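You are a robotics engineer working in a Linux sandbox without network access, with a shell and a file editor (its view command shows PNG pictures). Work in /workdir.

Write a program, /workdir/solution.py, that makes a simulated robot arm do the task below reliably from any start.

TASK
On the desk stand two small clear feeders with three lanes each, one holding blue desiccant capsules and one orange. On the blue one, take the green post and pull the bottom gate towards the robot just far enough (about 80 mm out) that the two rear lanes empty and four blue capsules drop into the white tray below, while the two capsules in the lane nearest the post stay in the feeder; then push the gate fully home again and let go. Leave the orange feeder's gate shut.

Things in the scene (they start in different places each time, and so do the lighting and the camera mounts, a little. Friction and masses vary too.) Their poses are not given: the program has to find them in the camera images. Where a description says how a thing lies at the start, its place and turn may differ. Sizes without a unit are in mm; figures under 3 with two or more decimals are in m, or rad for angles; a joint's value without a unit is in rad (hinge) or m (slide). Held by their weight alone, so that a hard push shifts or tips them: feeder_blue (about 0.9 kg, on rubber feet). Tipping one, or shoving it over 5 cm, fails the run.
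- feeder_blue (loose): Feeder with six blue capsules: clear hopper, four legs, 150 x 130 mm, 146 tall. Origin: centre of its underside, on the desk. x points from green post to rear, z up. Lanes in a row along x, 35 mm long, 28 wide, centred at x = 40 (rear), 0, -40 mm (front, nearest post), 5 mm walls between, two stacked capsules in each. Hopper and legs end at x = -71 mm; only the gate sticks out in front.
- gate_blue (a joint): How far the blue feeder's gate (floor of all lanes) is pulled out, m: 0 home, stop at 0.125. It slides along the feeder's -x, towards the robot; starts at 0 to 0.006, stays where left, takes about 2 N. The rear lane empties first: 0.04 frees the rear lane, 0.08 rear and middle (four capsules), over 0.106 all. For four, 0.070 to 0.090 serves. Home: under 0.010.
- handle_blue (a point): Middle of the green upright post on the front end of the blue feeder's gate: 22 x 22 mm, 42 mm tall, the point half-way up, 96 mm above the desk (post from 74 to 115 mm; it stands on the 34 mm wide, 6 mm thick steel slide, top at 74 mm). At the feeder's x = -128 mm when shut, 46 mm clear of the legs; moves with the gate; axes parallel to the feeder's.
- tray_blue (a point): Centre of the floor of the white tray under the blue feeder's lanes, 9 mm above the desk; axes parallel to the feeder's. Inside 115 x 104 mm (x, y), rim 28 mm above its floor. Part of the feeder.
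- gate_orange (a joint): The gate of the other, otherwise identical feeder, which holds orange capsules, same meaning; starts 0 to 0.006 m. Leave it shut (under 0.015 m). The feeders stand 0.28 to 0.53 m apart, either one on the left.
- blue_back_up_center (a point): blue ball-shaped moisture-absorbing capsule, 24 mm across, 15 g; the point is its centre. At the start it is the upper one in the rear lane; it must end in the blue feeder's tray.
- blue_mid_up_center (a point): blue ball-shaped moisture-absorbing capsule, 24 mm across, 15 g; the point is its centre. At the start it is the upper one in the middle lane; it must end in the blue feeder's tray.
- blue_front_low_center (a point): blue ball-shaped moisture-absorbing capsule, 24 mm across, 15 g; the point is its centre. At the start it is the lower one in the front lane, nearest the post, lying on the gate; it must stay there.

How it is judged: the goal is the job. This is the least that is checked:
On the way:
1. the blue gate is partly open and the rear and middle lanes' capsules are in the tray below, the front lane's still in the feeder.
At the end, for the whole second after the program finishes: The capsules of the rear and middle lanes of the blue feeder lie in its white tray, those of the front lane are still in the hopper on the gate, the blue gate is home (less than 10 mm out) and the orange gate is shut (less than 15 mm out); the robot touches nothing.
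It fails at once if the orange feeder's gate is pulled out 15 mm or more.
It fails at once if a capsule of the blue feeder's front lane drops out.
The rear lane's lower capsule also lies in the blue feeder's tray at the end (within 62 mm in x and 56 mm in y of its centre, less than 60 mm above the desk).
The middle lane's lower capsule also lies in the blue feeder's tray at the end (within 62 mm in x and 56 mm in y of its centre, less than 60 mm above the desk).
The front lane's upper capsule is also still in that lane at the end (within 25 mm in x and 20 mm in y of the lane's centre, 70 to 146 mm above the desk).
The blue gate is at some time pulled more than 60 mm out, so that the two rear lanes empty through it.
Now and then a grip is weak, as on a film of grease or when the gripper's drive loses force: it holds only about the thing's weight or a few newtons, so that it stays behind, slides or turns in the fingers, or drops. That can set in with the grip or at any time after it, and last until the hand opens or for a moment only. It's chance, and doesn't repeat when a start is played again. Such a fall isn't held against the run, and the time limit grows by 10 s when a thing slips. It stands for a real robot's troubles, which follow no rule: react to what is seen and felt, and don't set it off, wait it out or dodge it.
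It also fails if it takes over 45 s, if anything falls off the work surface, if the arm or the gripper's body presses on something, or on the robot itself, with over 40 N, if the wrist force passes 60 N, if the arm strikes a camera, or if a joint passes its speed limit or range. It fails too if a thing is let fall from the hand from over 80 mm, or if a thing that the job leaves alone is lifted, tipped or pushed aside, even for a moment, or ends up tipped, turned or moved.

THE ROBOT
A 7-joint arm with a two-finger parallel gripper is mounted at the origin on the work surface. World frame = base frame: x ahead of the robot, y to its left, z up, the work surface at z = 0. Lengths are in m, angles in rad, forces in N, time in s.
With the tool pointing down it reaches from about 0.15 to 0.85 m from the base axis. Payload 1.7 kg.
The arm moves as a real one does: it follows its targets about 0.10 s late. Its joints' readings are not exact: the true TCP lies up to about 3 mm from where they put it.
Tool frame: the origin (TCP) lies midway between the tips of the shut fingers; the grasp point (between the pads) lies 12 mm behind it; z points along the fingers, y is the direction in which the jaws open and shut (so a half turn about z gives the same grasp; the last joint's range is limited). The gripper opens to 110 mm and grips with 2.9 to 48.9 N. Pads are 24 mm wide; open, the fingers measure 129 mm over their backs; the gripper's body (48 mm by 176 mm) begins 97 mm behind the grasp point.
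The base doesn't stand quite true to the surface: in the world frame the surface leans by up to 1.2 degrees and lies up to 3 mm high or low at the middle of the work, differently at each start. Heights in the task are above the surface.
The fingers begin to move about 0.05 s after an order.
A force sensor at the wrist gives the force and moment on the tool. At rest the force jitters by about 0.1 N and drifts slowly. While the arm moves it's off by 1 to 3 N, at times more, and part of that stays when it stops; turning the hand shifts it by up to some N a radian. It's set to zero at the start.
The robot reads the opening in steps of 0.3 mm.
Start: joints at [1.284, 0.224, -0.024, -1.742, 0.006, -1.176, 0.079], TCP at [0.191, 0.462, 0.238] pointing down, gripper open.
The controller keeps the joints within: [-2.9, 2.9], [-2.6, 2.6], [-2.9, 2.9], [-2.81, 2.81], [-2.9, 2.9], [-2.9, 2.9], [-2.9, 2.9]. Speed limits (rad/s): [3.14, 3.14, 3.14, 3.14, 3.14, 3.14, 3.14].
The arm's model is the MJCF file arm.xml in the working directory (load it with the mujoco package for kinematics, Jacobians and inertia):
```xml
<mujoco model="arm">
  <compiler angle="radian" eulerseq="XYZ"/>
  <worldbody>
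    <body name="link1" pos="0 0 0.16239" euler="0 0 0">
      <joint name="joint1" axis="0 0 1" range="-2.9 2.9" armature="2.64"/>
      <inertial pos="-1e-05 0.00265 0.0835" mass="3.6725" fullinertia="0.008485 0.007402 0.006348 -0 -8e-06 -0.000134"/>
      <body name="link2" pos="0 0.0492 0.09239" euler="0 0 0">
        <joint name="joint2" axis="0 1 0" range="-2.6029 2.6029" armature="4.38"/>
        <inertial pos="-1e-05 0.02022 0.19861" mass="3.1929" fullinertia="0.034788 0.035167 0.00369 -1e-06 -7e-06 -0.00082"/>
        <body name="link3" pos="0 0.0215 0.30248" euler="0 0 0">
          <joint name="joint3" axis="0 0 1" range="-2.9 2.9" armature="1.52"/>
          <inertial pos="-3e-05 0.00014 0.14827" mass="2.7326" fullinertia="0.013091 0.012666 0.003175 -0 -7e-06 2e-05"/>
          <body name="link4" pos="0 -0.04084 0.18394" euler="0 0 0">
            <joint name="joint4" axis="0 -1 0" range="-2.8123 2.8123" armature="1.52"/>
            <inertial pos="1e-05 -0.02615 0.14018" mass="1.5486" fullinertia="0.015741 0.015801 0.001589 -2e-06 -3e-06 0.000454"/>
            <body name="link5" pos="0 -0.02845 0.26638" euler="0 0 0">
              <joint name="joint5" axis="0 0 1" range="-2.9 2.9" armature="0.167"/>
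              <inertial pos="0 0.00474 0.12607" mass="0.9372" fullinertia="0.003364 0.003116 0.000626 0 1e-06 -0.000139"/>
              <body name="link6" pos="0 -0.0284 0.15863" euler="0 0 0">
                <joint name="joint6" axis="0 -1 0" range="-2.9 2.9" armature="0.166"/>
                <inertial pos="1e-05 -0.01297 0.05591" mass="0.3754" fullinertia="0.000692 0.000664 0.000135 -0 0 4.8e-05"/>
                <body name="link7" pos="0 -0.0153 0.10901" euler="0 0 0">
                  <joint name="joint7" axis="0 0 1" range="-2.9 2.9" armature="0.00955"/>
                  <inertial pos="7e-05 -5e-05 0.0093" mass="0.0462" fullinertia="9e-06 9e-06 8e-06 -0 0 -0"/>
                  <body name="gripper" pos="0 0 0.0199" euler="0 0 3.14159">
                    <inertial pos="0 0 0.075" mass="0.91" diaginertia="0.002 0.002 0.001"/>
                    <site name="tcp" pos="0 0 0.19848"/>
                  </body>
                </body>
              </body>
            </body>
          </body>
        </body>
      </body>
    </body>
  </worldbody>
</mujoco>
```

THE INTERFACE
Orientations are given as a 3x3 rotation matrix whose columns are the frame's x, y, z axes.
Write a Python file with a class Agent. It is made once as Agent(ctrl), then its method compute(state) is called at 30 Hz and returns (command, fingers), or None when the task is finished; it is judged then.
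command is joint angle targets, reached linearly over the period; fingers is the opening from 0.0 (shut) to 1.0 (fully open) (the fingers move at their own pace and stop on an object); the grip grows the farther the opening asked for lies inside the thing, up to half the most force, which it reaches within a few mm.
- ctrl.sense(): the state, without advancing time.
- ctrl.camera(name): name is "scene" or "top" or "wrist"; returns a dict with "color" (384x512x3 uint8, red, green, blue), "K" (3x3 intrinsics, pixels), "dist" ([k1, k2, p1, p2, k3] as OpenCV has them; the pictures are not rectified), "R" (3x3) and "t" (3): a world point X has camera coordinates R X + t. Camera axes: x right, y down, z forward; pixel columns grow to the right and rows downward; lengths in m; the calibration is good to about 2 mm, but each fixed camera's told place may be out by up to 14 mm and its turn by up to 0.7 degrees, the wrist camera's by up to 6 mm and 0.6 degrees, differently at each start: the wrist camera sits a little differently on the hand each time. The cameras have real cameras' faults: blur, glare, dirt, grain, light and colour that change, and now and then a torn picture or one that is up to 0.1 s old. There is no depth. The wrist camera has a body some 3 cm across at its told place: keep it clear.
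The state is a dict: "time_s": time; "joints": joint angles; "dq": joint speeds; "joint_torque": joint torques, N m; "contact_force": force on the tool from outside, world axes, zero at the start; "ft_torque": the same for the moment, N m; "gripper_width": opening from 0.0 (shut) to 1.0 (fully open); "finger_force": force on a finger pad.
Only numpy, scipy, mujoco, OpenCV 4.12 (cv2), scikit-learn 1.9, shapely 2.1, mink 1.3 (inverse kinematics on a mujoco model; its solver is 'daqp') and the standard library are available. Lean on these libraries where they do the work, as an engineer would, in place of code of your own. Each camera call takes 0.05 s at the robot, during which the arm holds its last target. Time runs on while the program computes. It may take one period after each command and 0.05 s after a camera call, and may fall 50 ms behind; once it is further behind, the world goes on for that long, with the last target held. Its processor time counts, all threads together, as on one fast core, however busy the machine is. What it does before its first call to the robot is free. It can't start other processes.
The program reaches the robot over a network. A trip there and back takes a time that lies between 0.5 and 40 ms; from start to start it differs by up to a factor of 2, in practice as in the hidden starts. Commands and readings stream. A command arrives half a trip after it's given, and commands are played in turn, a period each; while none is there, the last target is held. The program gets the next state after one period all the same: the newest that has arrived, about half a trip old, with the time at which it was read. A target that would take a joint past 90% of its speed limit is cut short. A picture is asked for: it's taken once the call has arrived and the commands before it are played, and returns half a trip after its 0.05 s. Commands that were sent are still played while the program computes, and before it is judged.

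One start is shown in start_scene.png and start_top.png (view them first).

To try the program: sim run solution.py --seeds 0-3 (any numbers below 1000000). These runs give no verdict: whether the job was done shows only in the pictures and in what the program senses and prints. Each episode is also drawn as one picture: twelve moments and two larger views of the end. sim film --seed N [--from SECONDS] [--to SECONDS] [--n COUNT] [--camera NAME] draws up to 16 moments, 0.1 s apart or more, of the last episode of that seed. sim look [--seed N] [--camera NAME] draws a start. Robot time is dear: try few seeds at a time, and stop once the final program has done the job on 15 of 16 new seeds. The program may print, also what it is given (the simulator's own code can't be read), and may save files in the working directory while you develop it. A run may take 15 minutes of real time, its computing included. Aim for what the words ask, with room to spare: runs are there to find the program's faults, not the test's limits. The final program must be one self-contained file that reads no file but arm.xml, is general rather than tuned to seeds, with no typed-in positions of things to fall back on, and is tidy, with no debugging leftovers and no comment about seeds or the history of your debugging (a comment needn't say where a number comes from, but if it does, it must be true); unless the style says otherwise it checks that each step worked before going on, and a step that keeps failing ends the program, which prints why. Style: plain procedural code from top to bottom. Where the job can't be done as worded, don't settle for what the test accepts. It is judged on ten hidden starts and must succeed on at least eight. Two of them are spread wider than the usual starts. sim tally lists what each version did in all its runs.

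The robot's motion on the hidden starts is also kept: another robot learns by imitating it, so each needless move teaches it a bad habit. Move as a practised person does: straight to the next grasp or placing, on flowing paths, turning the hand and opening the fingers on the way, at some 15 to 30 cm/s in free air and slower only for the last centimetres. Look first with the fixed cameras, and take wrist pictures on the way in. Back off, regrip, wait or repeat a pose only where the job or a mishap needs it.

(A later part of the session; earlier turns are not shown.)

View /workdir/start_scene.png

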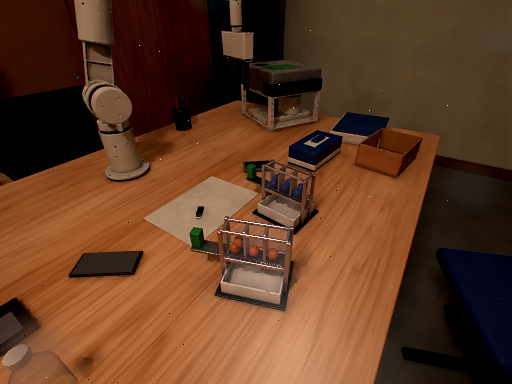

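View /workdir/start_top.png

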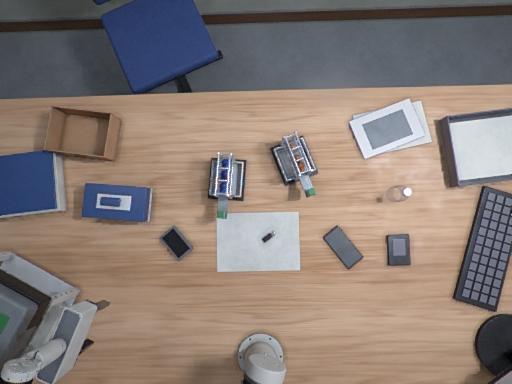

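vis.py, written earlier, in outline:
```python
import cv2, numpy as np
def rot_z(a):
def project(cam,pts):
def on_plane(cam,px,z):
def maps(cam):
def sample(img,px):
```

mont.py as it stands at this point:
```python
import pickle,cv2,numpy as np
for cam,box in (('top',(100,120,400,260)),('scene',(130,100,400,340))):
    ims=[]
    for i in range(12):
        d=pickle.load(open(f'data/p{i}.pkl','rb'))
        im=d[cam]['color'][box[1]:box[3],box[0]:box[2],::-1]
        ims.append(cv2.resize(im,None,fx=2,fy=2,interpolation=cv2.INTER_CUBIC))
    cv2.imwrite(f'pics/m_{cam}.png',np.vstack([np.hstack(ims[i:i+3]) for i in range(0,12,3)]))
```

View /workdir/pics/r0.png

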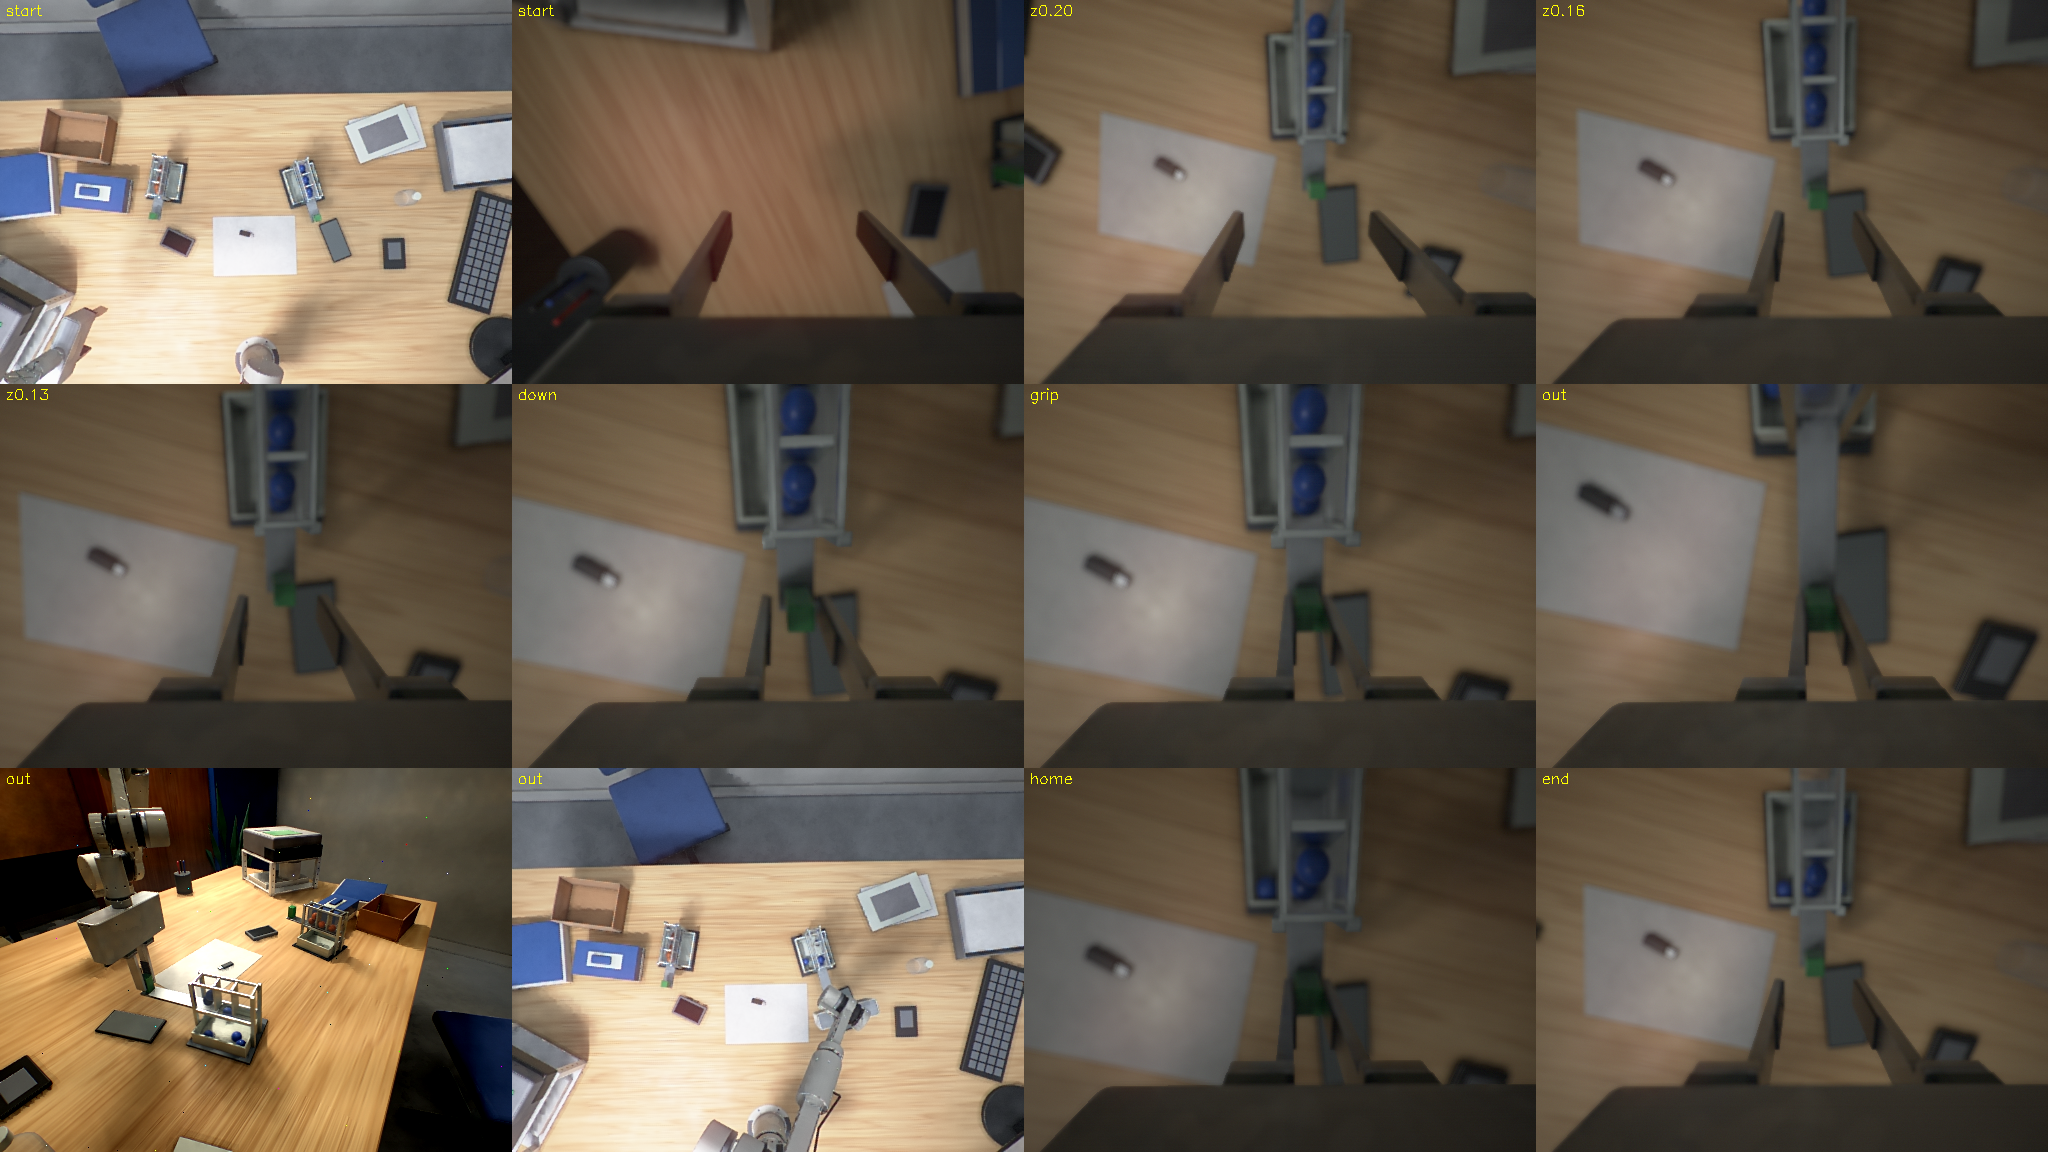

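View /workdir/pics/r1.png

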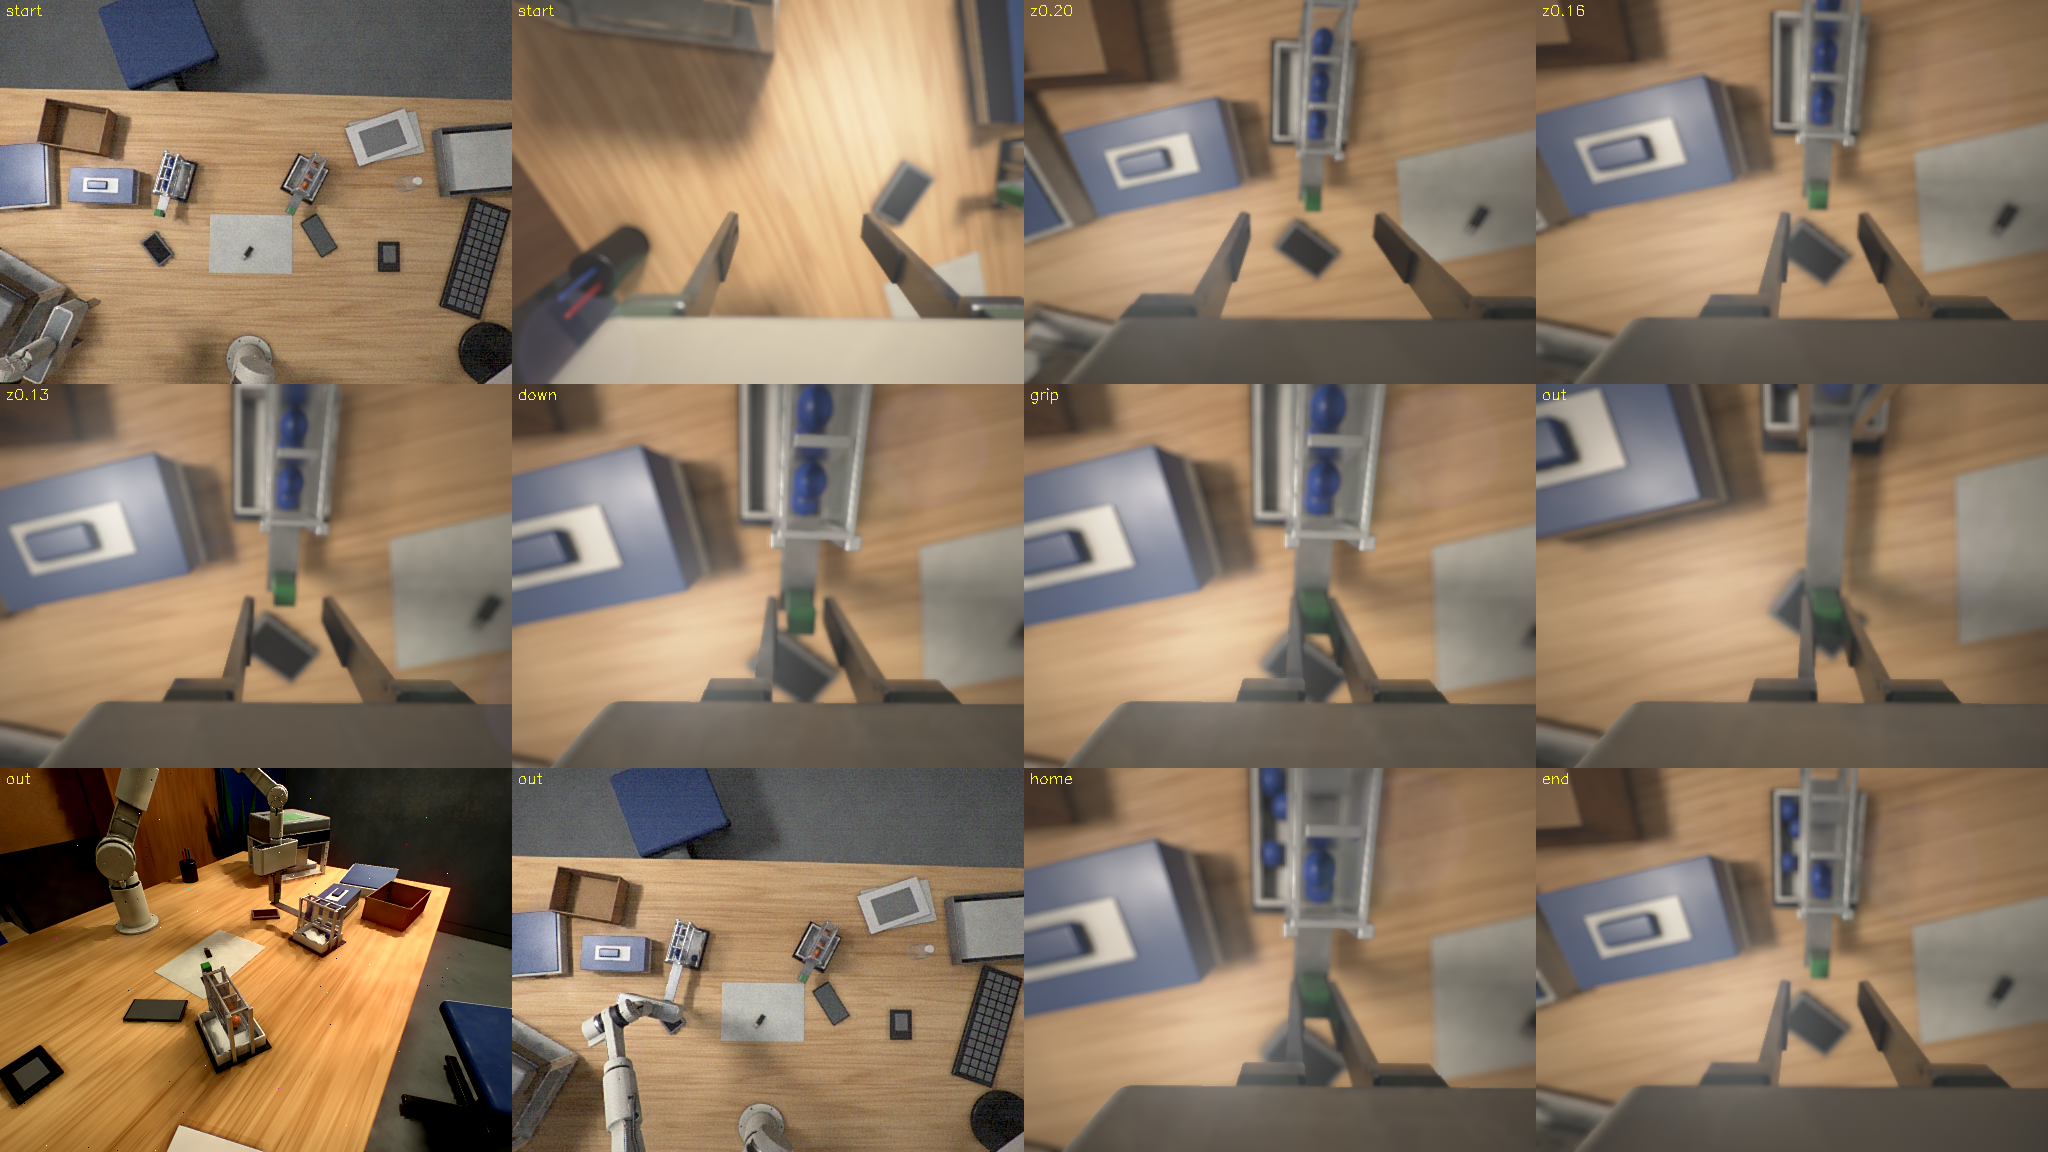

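```bash
cd /workdir; cat > z.py <<'E'
import pickle,cv2,numpy as np
from vis import *
def zoom(im,b,f):
    im=im[b[1]:b[3],b[0]:b[2],::-1].astype(np.float32);im=np.clip(im/np.percentile(im,99)*255,0,255).astype(np.uint8)
    im=cv2.resize(im,None,fx=f,fy=f,interpolation=cv2.INTER_CUBIC)
    for x in range(-(-b[0]//10)*10,b[2],10):
        X=int((x-b[0]+.5)*f);cv2.line(im,(X,0),(X,6),(0,255,255))
        if x%20==0:cv2.putText(im,str(x),(X-12,18),0,.4,(0,255,255))
    for y in range(-(-b[1]//10)*10,b[3],10):
        Y=int((y-b[1]+.5)*f);cv2.line(im,(0,Y),(6,Y),(0,255,255));cv2.putText(im,str(y),(8,Y+4),0,.4,(0,255,255))
    return im
if __name__=='__main__':
  cv2.imwrite('pics/z1.png',np.vstack([zoom(pickle.load(open(f'data/p{i}.pkl','rb'))['wrist']['color'],(150,195,470,325),5) for i in (0,6)]))
  ims=[]
  for r in(0,1):
    log,pics=pickle.load(open(f'data/r{r}.pkl','rb'))
    ims.append(np.hstack([zoom(pics[k][2]['color'],(220,0,350,260),4) for k in(2,3,5,7)]))
  cv2.imwrite('pics/z2.png',np.vstack(ims))
E
python3 z.py
```

View /workdir/pics/z1.png

View /workdir/pics/z2.png

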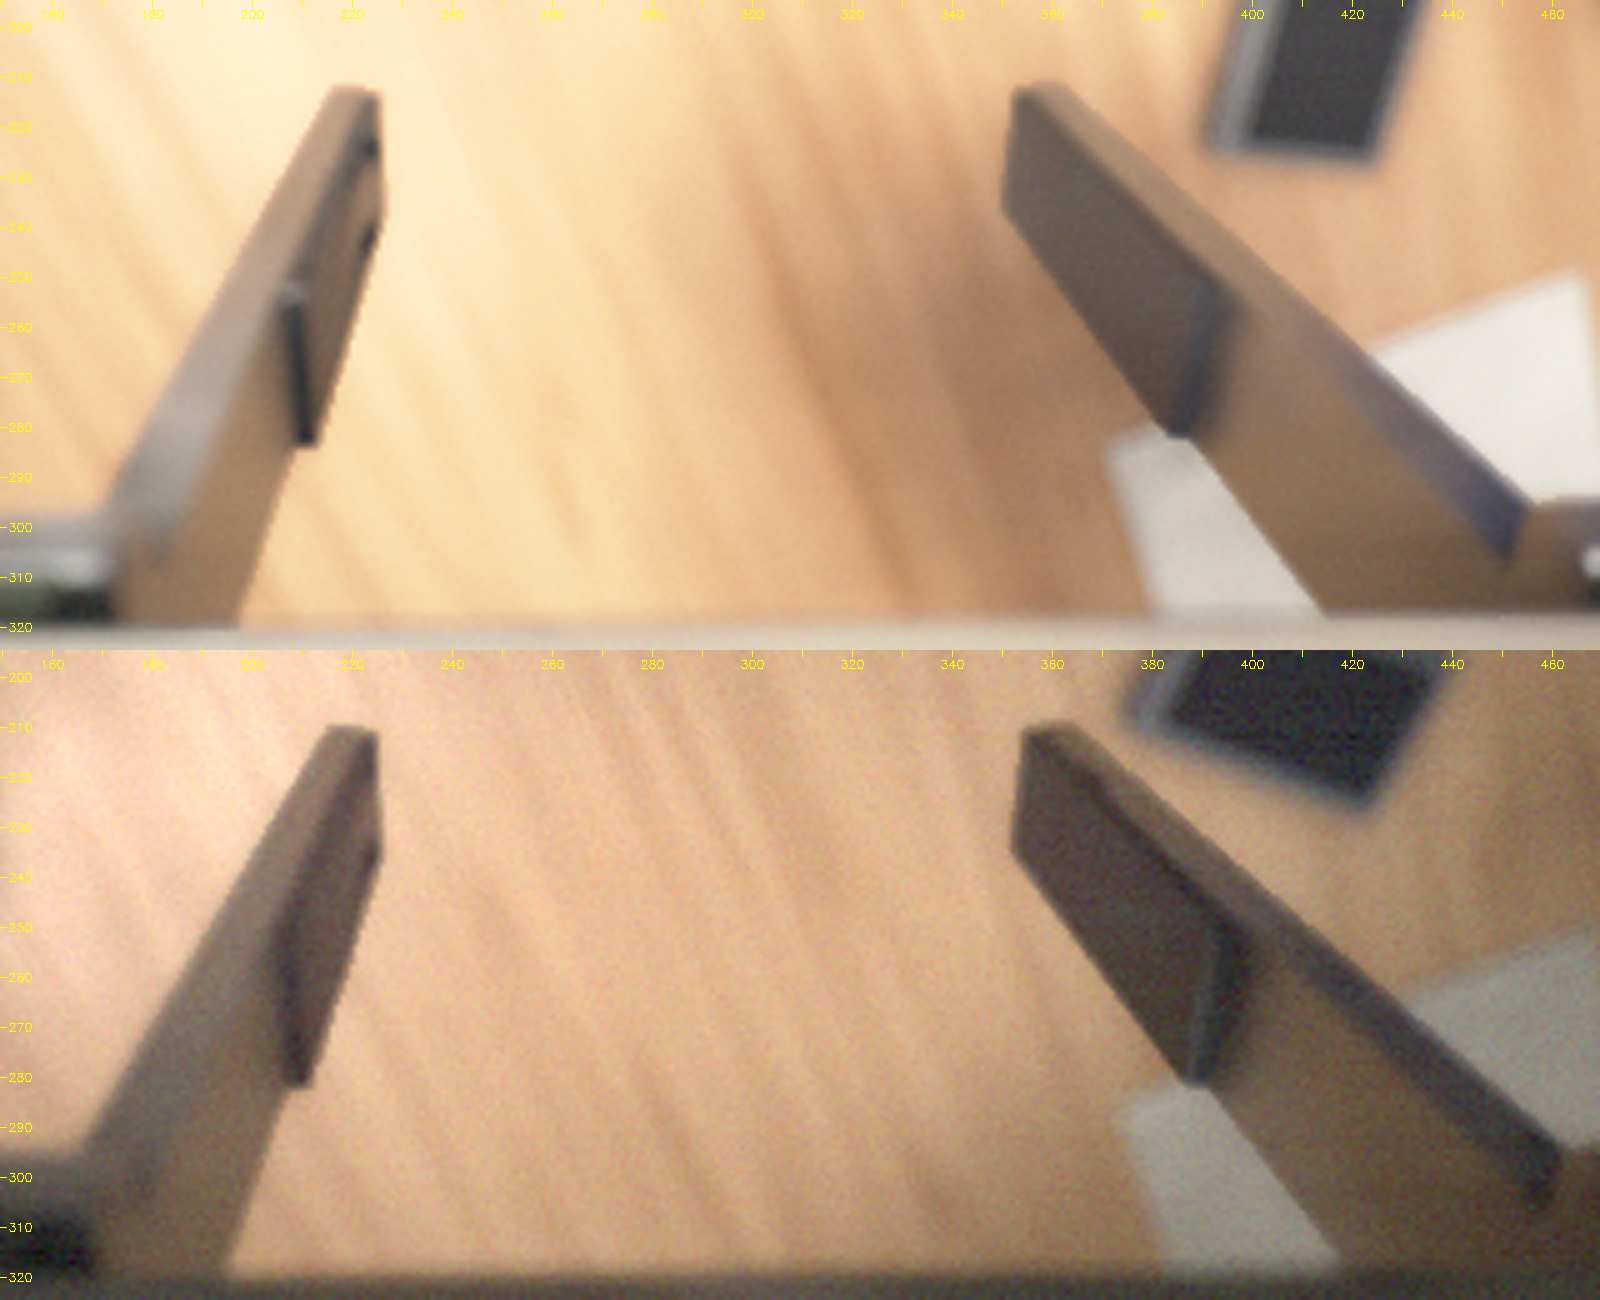

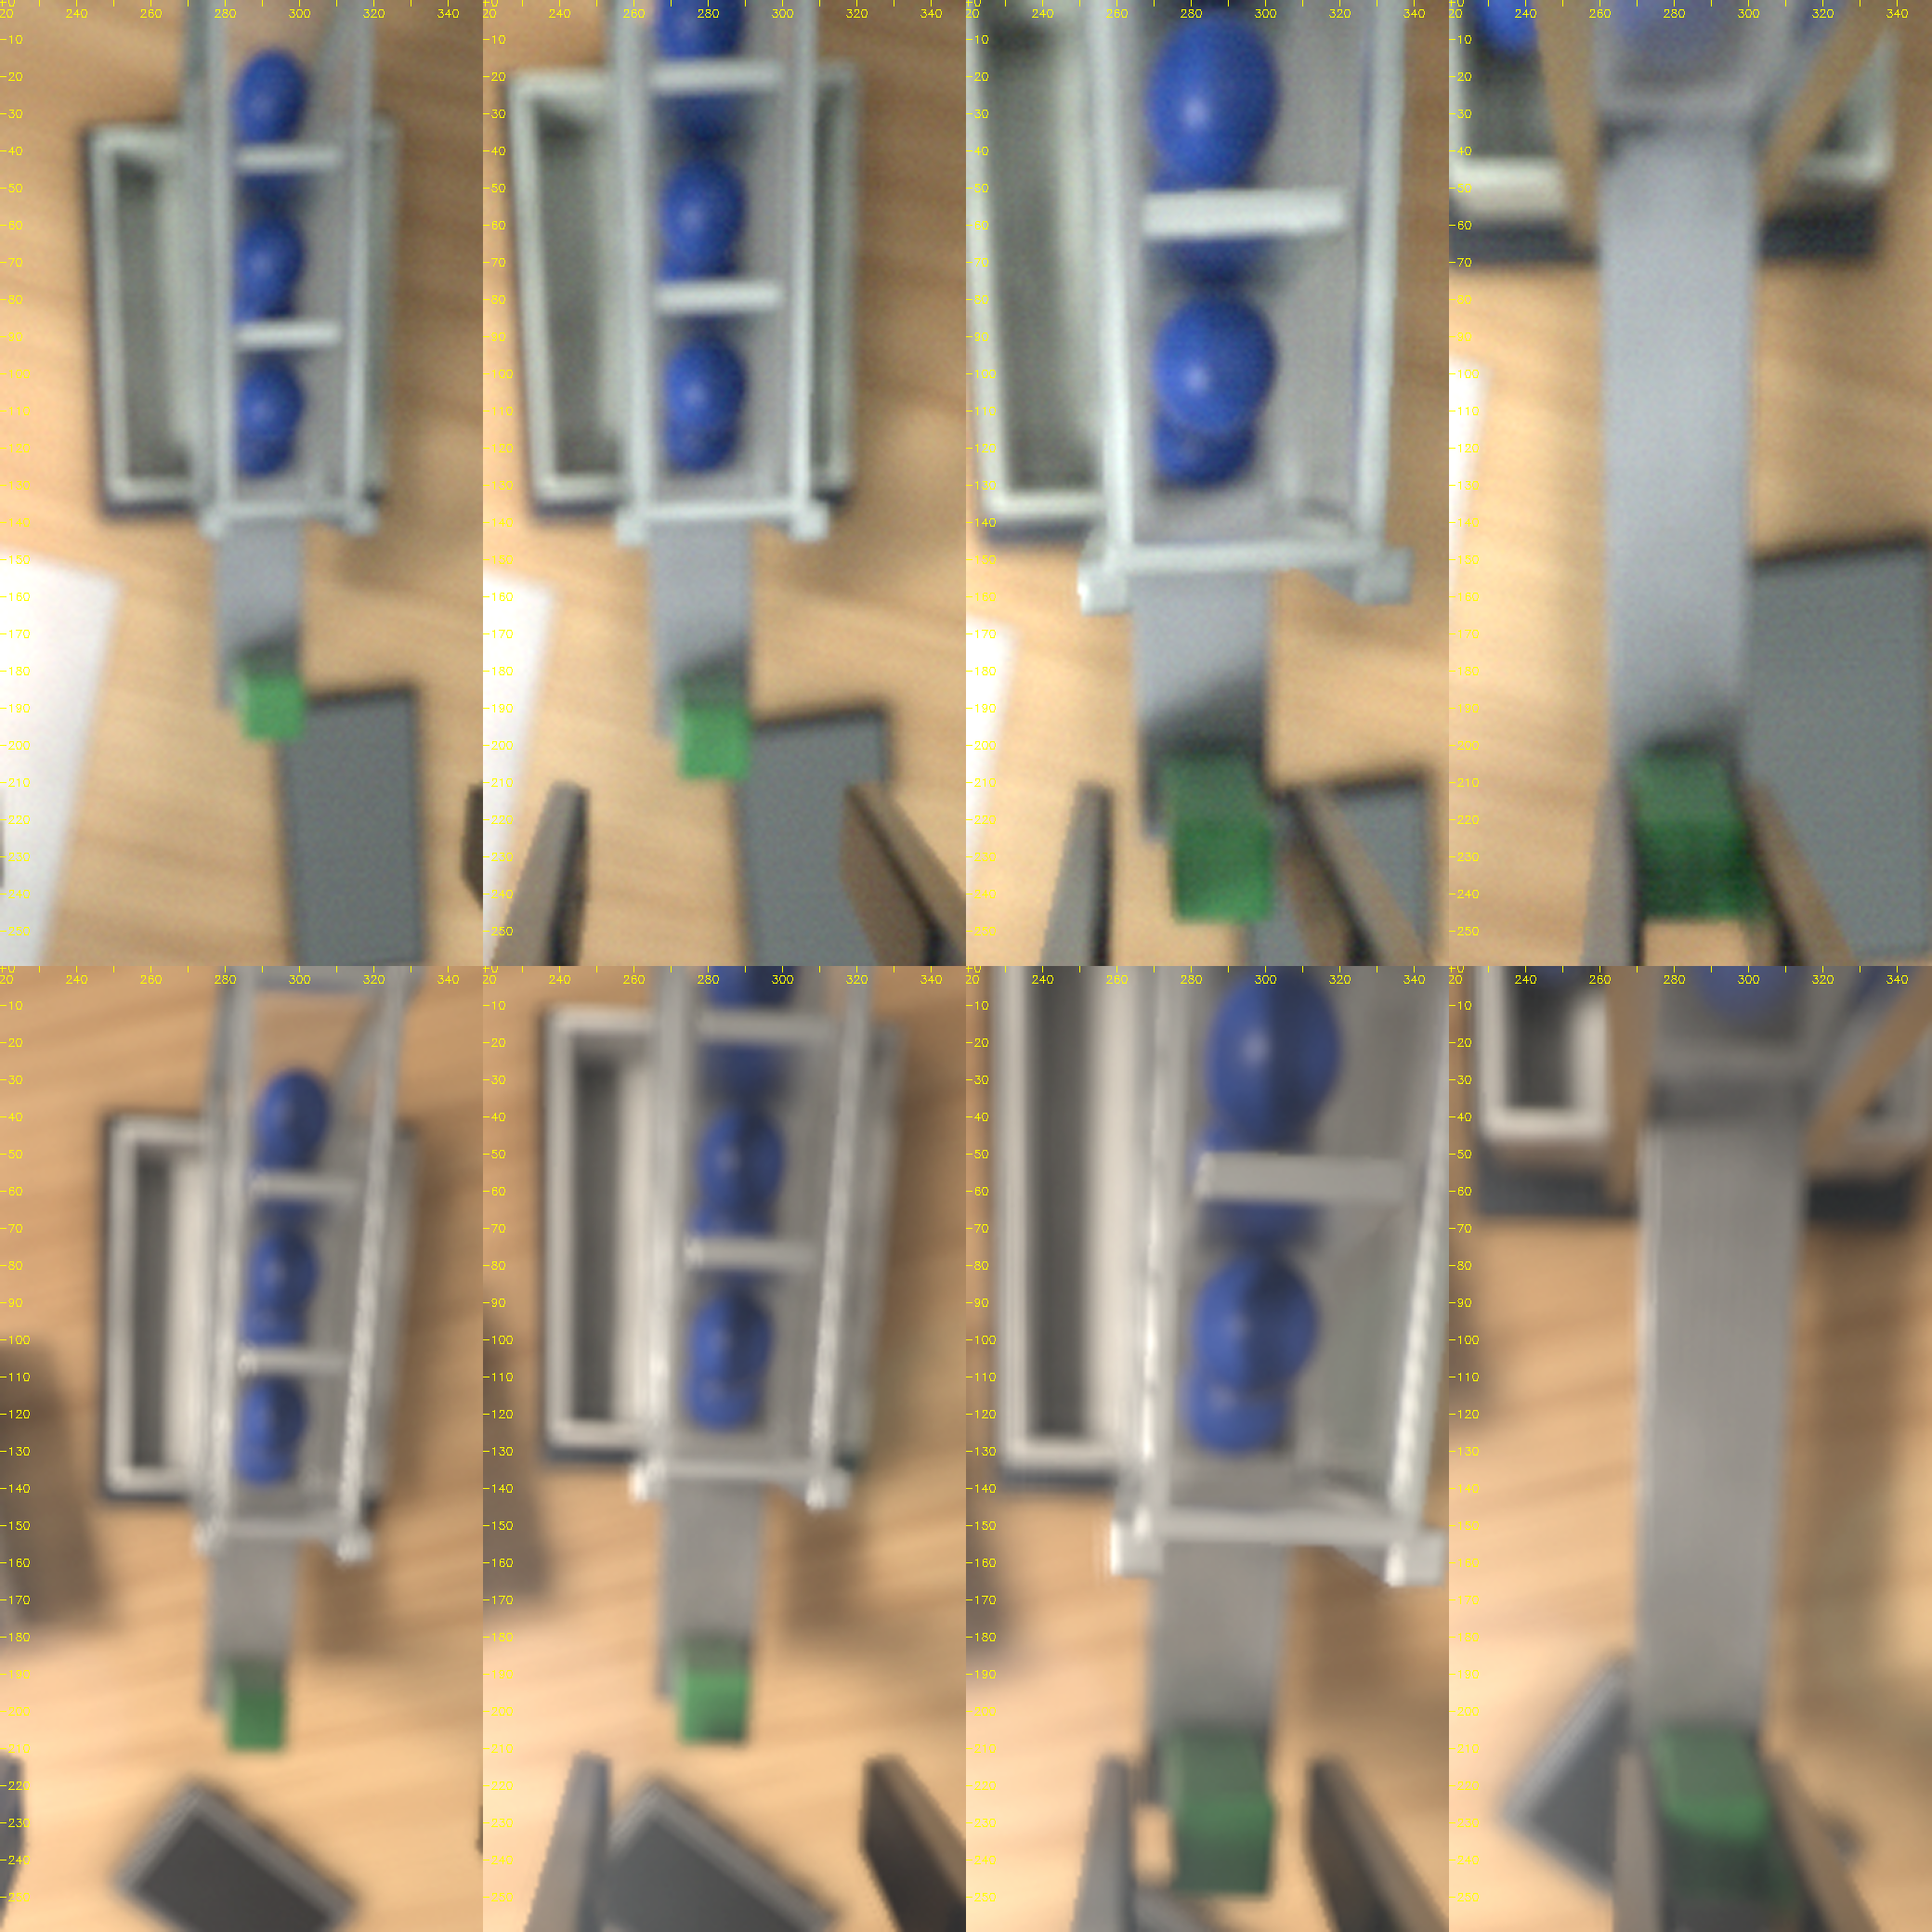

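```bash
cd /workdir; cat > fing.py <<'E'
import pickle,cv2,numpy as np,mujoco,time
from scipy.optimize import differential_evolution as de, minimize
from scipy.spatial.transform import Rotation as Rot
from vis import *
from z import zoom
np.set_printoptions(precision=2,suppress=True)
m=mujoco.MjModel.from_xml_path('arm.xml');D=mujoco.MjData(m)
def fk(q):
    D.qpos[:]=q;mujoco.mj_kinematics(m,D);return D.site_xpos[0].copy(),D.site_xmat[0].reshape(3,3).copy()
def edge(a,b,n,k):
    p=np.linspace(a,b,k);return np.stack([p+n,p-np.array(n)],1)*1e-3
def model(g):
    a,zt,a2,yo,yi,a3=g;E=[]
    for s in(-1,1):
        E+=[edge((-9,55*s,zt),(9,55*s,zt),(0,-1.5*s,0),8),
            edge((-a,55*s,zt-3),(-a,55*s,zt-38),(0,-1.5*s,0),12),
            edge((a2,57*s,zt),(a2,62*s,zt),(1.5,0,0),6),
            edge((a2,yo*s,zt-4),(a2,yo*s,-70),(.7,1.2*s,0),16),
            edge((-a3,yi*s,-50),(-a3,yi*s,-62),(0,-1.2*s,0),5)]
    return np.concatenate(E)
def lg(c): return np.log(cv2.GaussianBlur(c['color'].astype(np.float32).mean(2),(0,0),1.)+8)
def px(c,Xc,P):
    X=np.einsum('nij,kpj->nkpi',Rot.from_rotvec(np.radians(P[:,3:])).as_matrix(),Xc)+P[:,None,None,:3]*1e-3
    return X[...,:2]/X[...,2:]*np.diag(c['K'])[:2]+c['K'][:2,2]
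def samp(img,u): return cv2.remap(img,u.astype(np.float32).reshape(len(u),-1,2),None,cv2.INTER_LINEAR,borderMode=cv2.BORDER_REPLICATE).reshape(u.shape[:-1])
def score(c,L,Xc,P):
    v=samp(L,px(c,Xc,P));return np.tanh((v[...,0]-v[...,1])/.4).mean(1)
def load():
  S=[]
  for i in range(12):
    d=pickle.load(open(f'data/p{i}.pkl','rb'));c=d['wrist'];p,R=fk(d['st']['joints']);S.append((c,lg(c),c['R']@R,c['R']@p+c['t']))
  return S
if __name__=='__main__':
  S=load();g=np.array([12,-2,12,64.5,58,12.])
  for it in range(5):
    Ps=[];
    for c,L,R,t in S:
        Xc=model(g)@R.T+t
        r=de(lambda P:-score(c,L,Xc,P.T)+.004*((P[3:]/.6)**2).sum(0),[(-9,9)]*3+[(-.8,.8)]*3,vectorized=True,updating='deferred',polish=False,seed=0,maxiter=80,tol=1e-3)
        Ps.append(r.x)
        if it==4:print(r.x,r.fun)
    Ps=np.array(Ps);print('mean',Ps.mean(0),'sd',Ps.std(0))
    if it==4:break
    Pz=Ps.copy()
    f=lambda h:-np.mean([score(c,L,model(h[:6])@R.T+t,(P+np.r_[h[6:],0,0,0])[None]) for (c,L,R,t),P in zip(S,Pz)])+.002*((h[6:]+Pz.mean(0)[:3])**2).sum()
    r=minimize(f,np.r_[g,0,0,0],method='Powell');g=r.x[:6];print(g,r.fun)
  ims=[]
  for (c,L,R,t),P in zip(S,Ps):
    im=zoom(c['color'],(160,195,460,325),2)
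    for u in px(c,model(g)@R.T+t,P[None])[0].mean(1): cv2.circle(im,tuple(((u-[160,195]+.5)*2).astype(int)),1,(0,255,0),-1)
    ims.append(im)
  cv2.imwrite('pics/z1.png',np.vstack([np.hstack(ims[i:i+3]) for i in range(0,12,3)]))
E
python3 fing.py
```

View /workdir/pics/z1.png

```text
mean [ 0.59  1.85 -2.21  0.04 -0.14 -0.05] sd [2.15 2.57 2.27 0.08 0.15 0.21]
[11.09 -4.75 10.78 64.1  53.68  9.03] -0.7293710735437186
mean [-0.42 -0.82  1.1  -0.25  0.09  0.05] sd [2.23 2.44 2.51 0.1  0.18 0.19]
[10.96 -4.46 10.78 64.08 53.68  9.03] -0.7327517115109184
mean [-0.45 -0.78  0.91 -0.25  0.09  0.06] sd [2.23 2.47 2.44 0.1  0.15 0.19]
[10.97 -4.24 10.78 64.07 53.67  9.  ] -0.7330019894811991
mean [-0.51 -0.87  0.84 -0.3   0.12  0.06] sd [2.31 2.49 2.46 0.13 0.16 0.21]
[10.53 -4.15 11.39 63.91 53.48  8.28] -0.7346751633946843
[ 1.53  2.09  0.08 -0.31 -0.07 -0.33] -0.6468586563164389
[-4.66  1.04 -0.15 -0.3   0.12 -0.21] -0.8211291660994758
[ 0.48  2.49  2.32 -0.31  0.14  0.32] -0.6724876132817256
[ 0.25 -1.74 -1.99 -0.46 -0.07  0.  ] -0.7581969463211037
[ 0.11 -3.71  4.65 -0.26 -0.09 -0.13] -0.6510768490779175
[ 0.88 -6.08  2.02 -0.27  0.21  0.26] -0.7313311709607526
[ 1.44 -0.14 -3.73 -0.28  0.02 -0.14] -0.8381180133890193
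[-3.33  0.2  -0.05  0.03  0.51 -0.07] -0.7375234738228282
[-3.    0.12 -0.23 -0.29  0.28  0.22] -0.7519253499533181
[ 1.89 -0.88 -1.02 -0.13  0.17  0.11] -0.6571523154737041
[-3.45  0.82  3.99 -0.42 -0.14  0.05] -0.7270057883646913
[ 1.07  2.4   3.35 -0.27  0.33  0.3 ] -0.816796584982978
mean [-0.57 -0.28  0.77 -0.27  0.12  0.03] sd [2.24 2.45 2.42 0.12 0.19 0.2 ]
```

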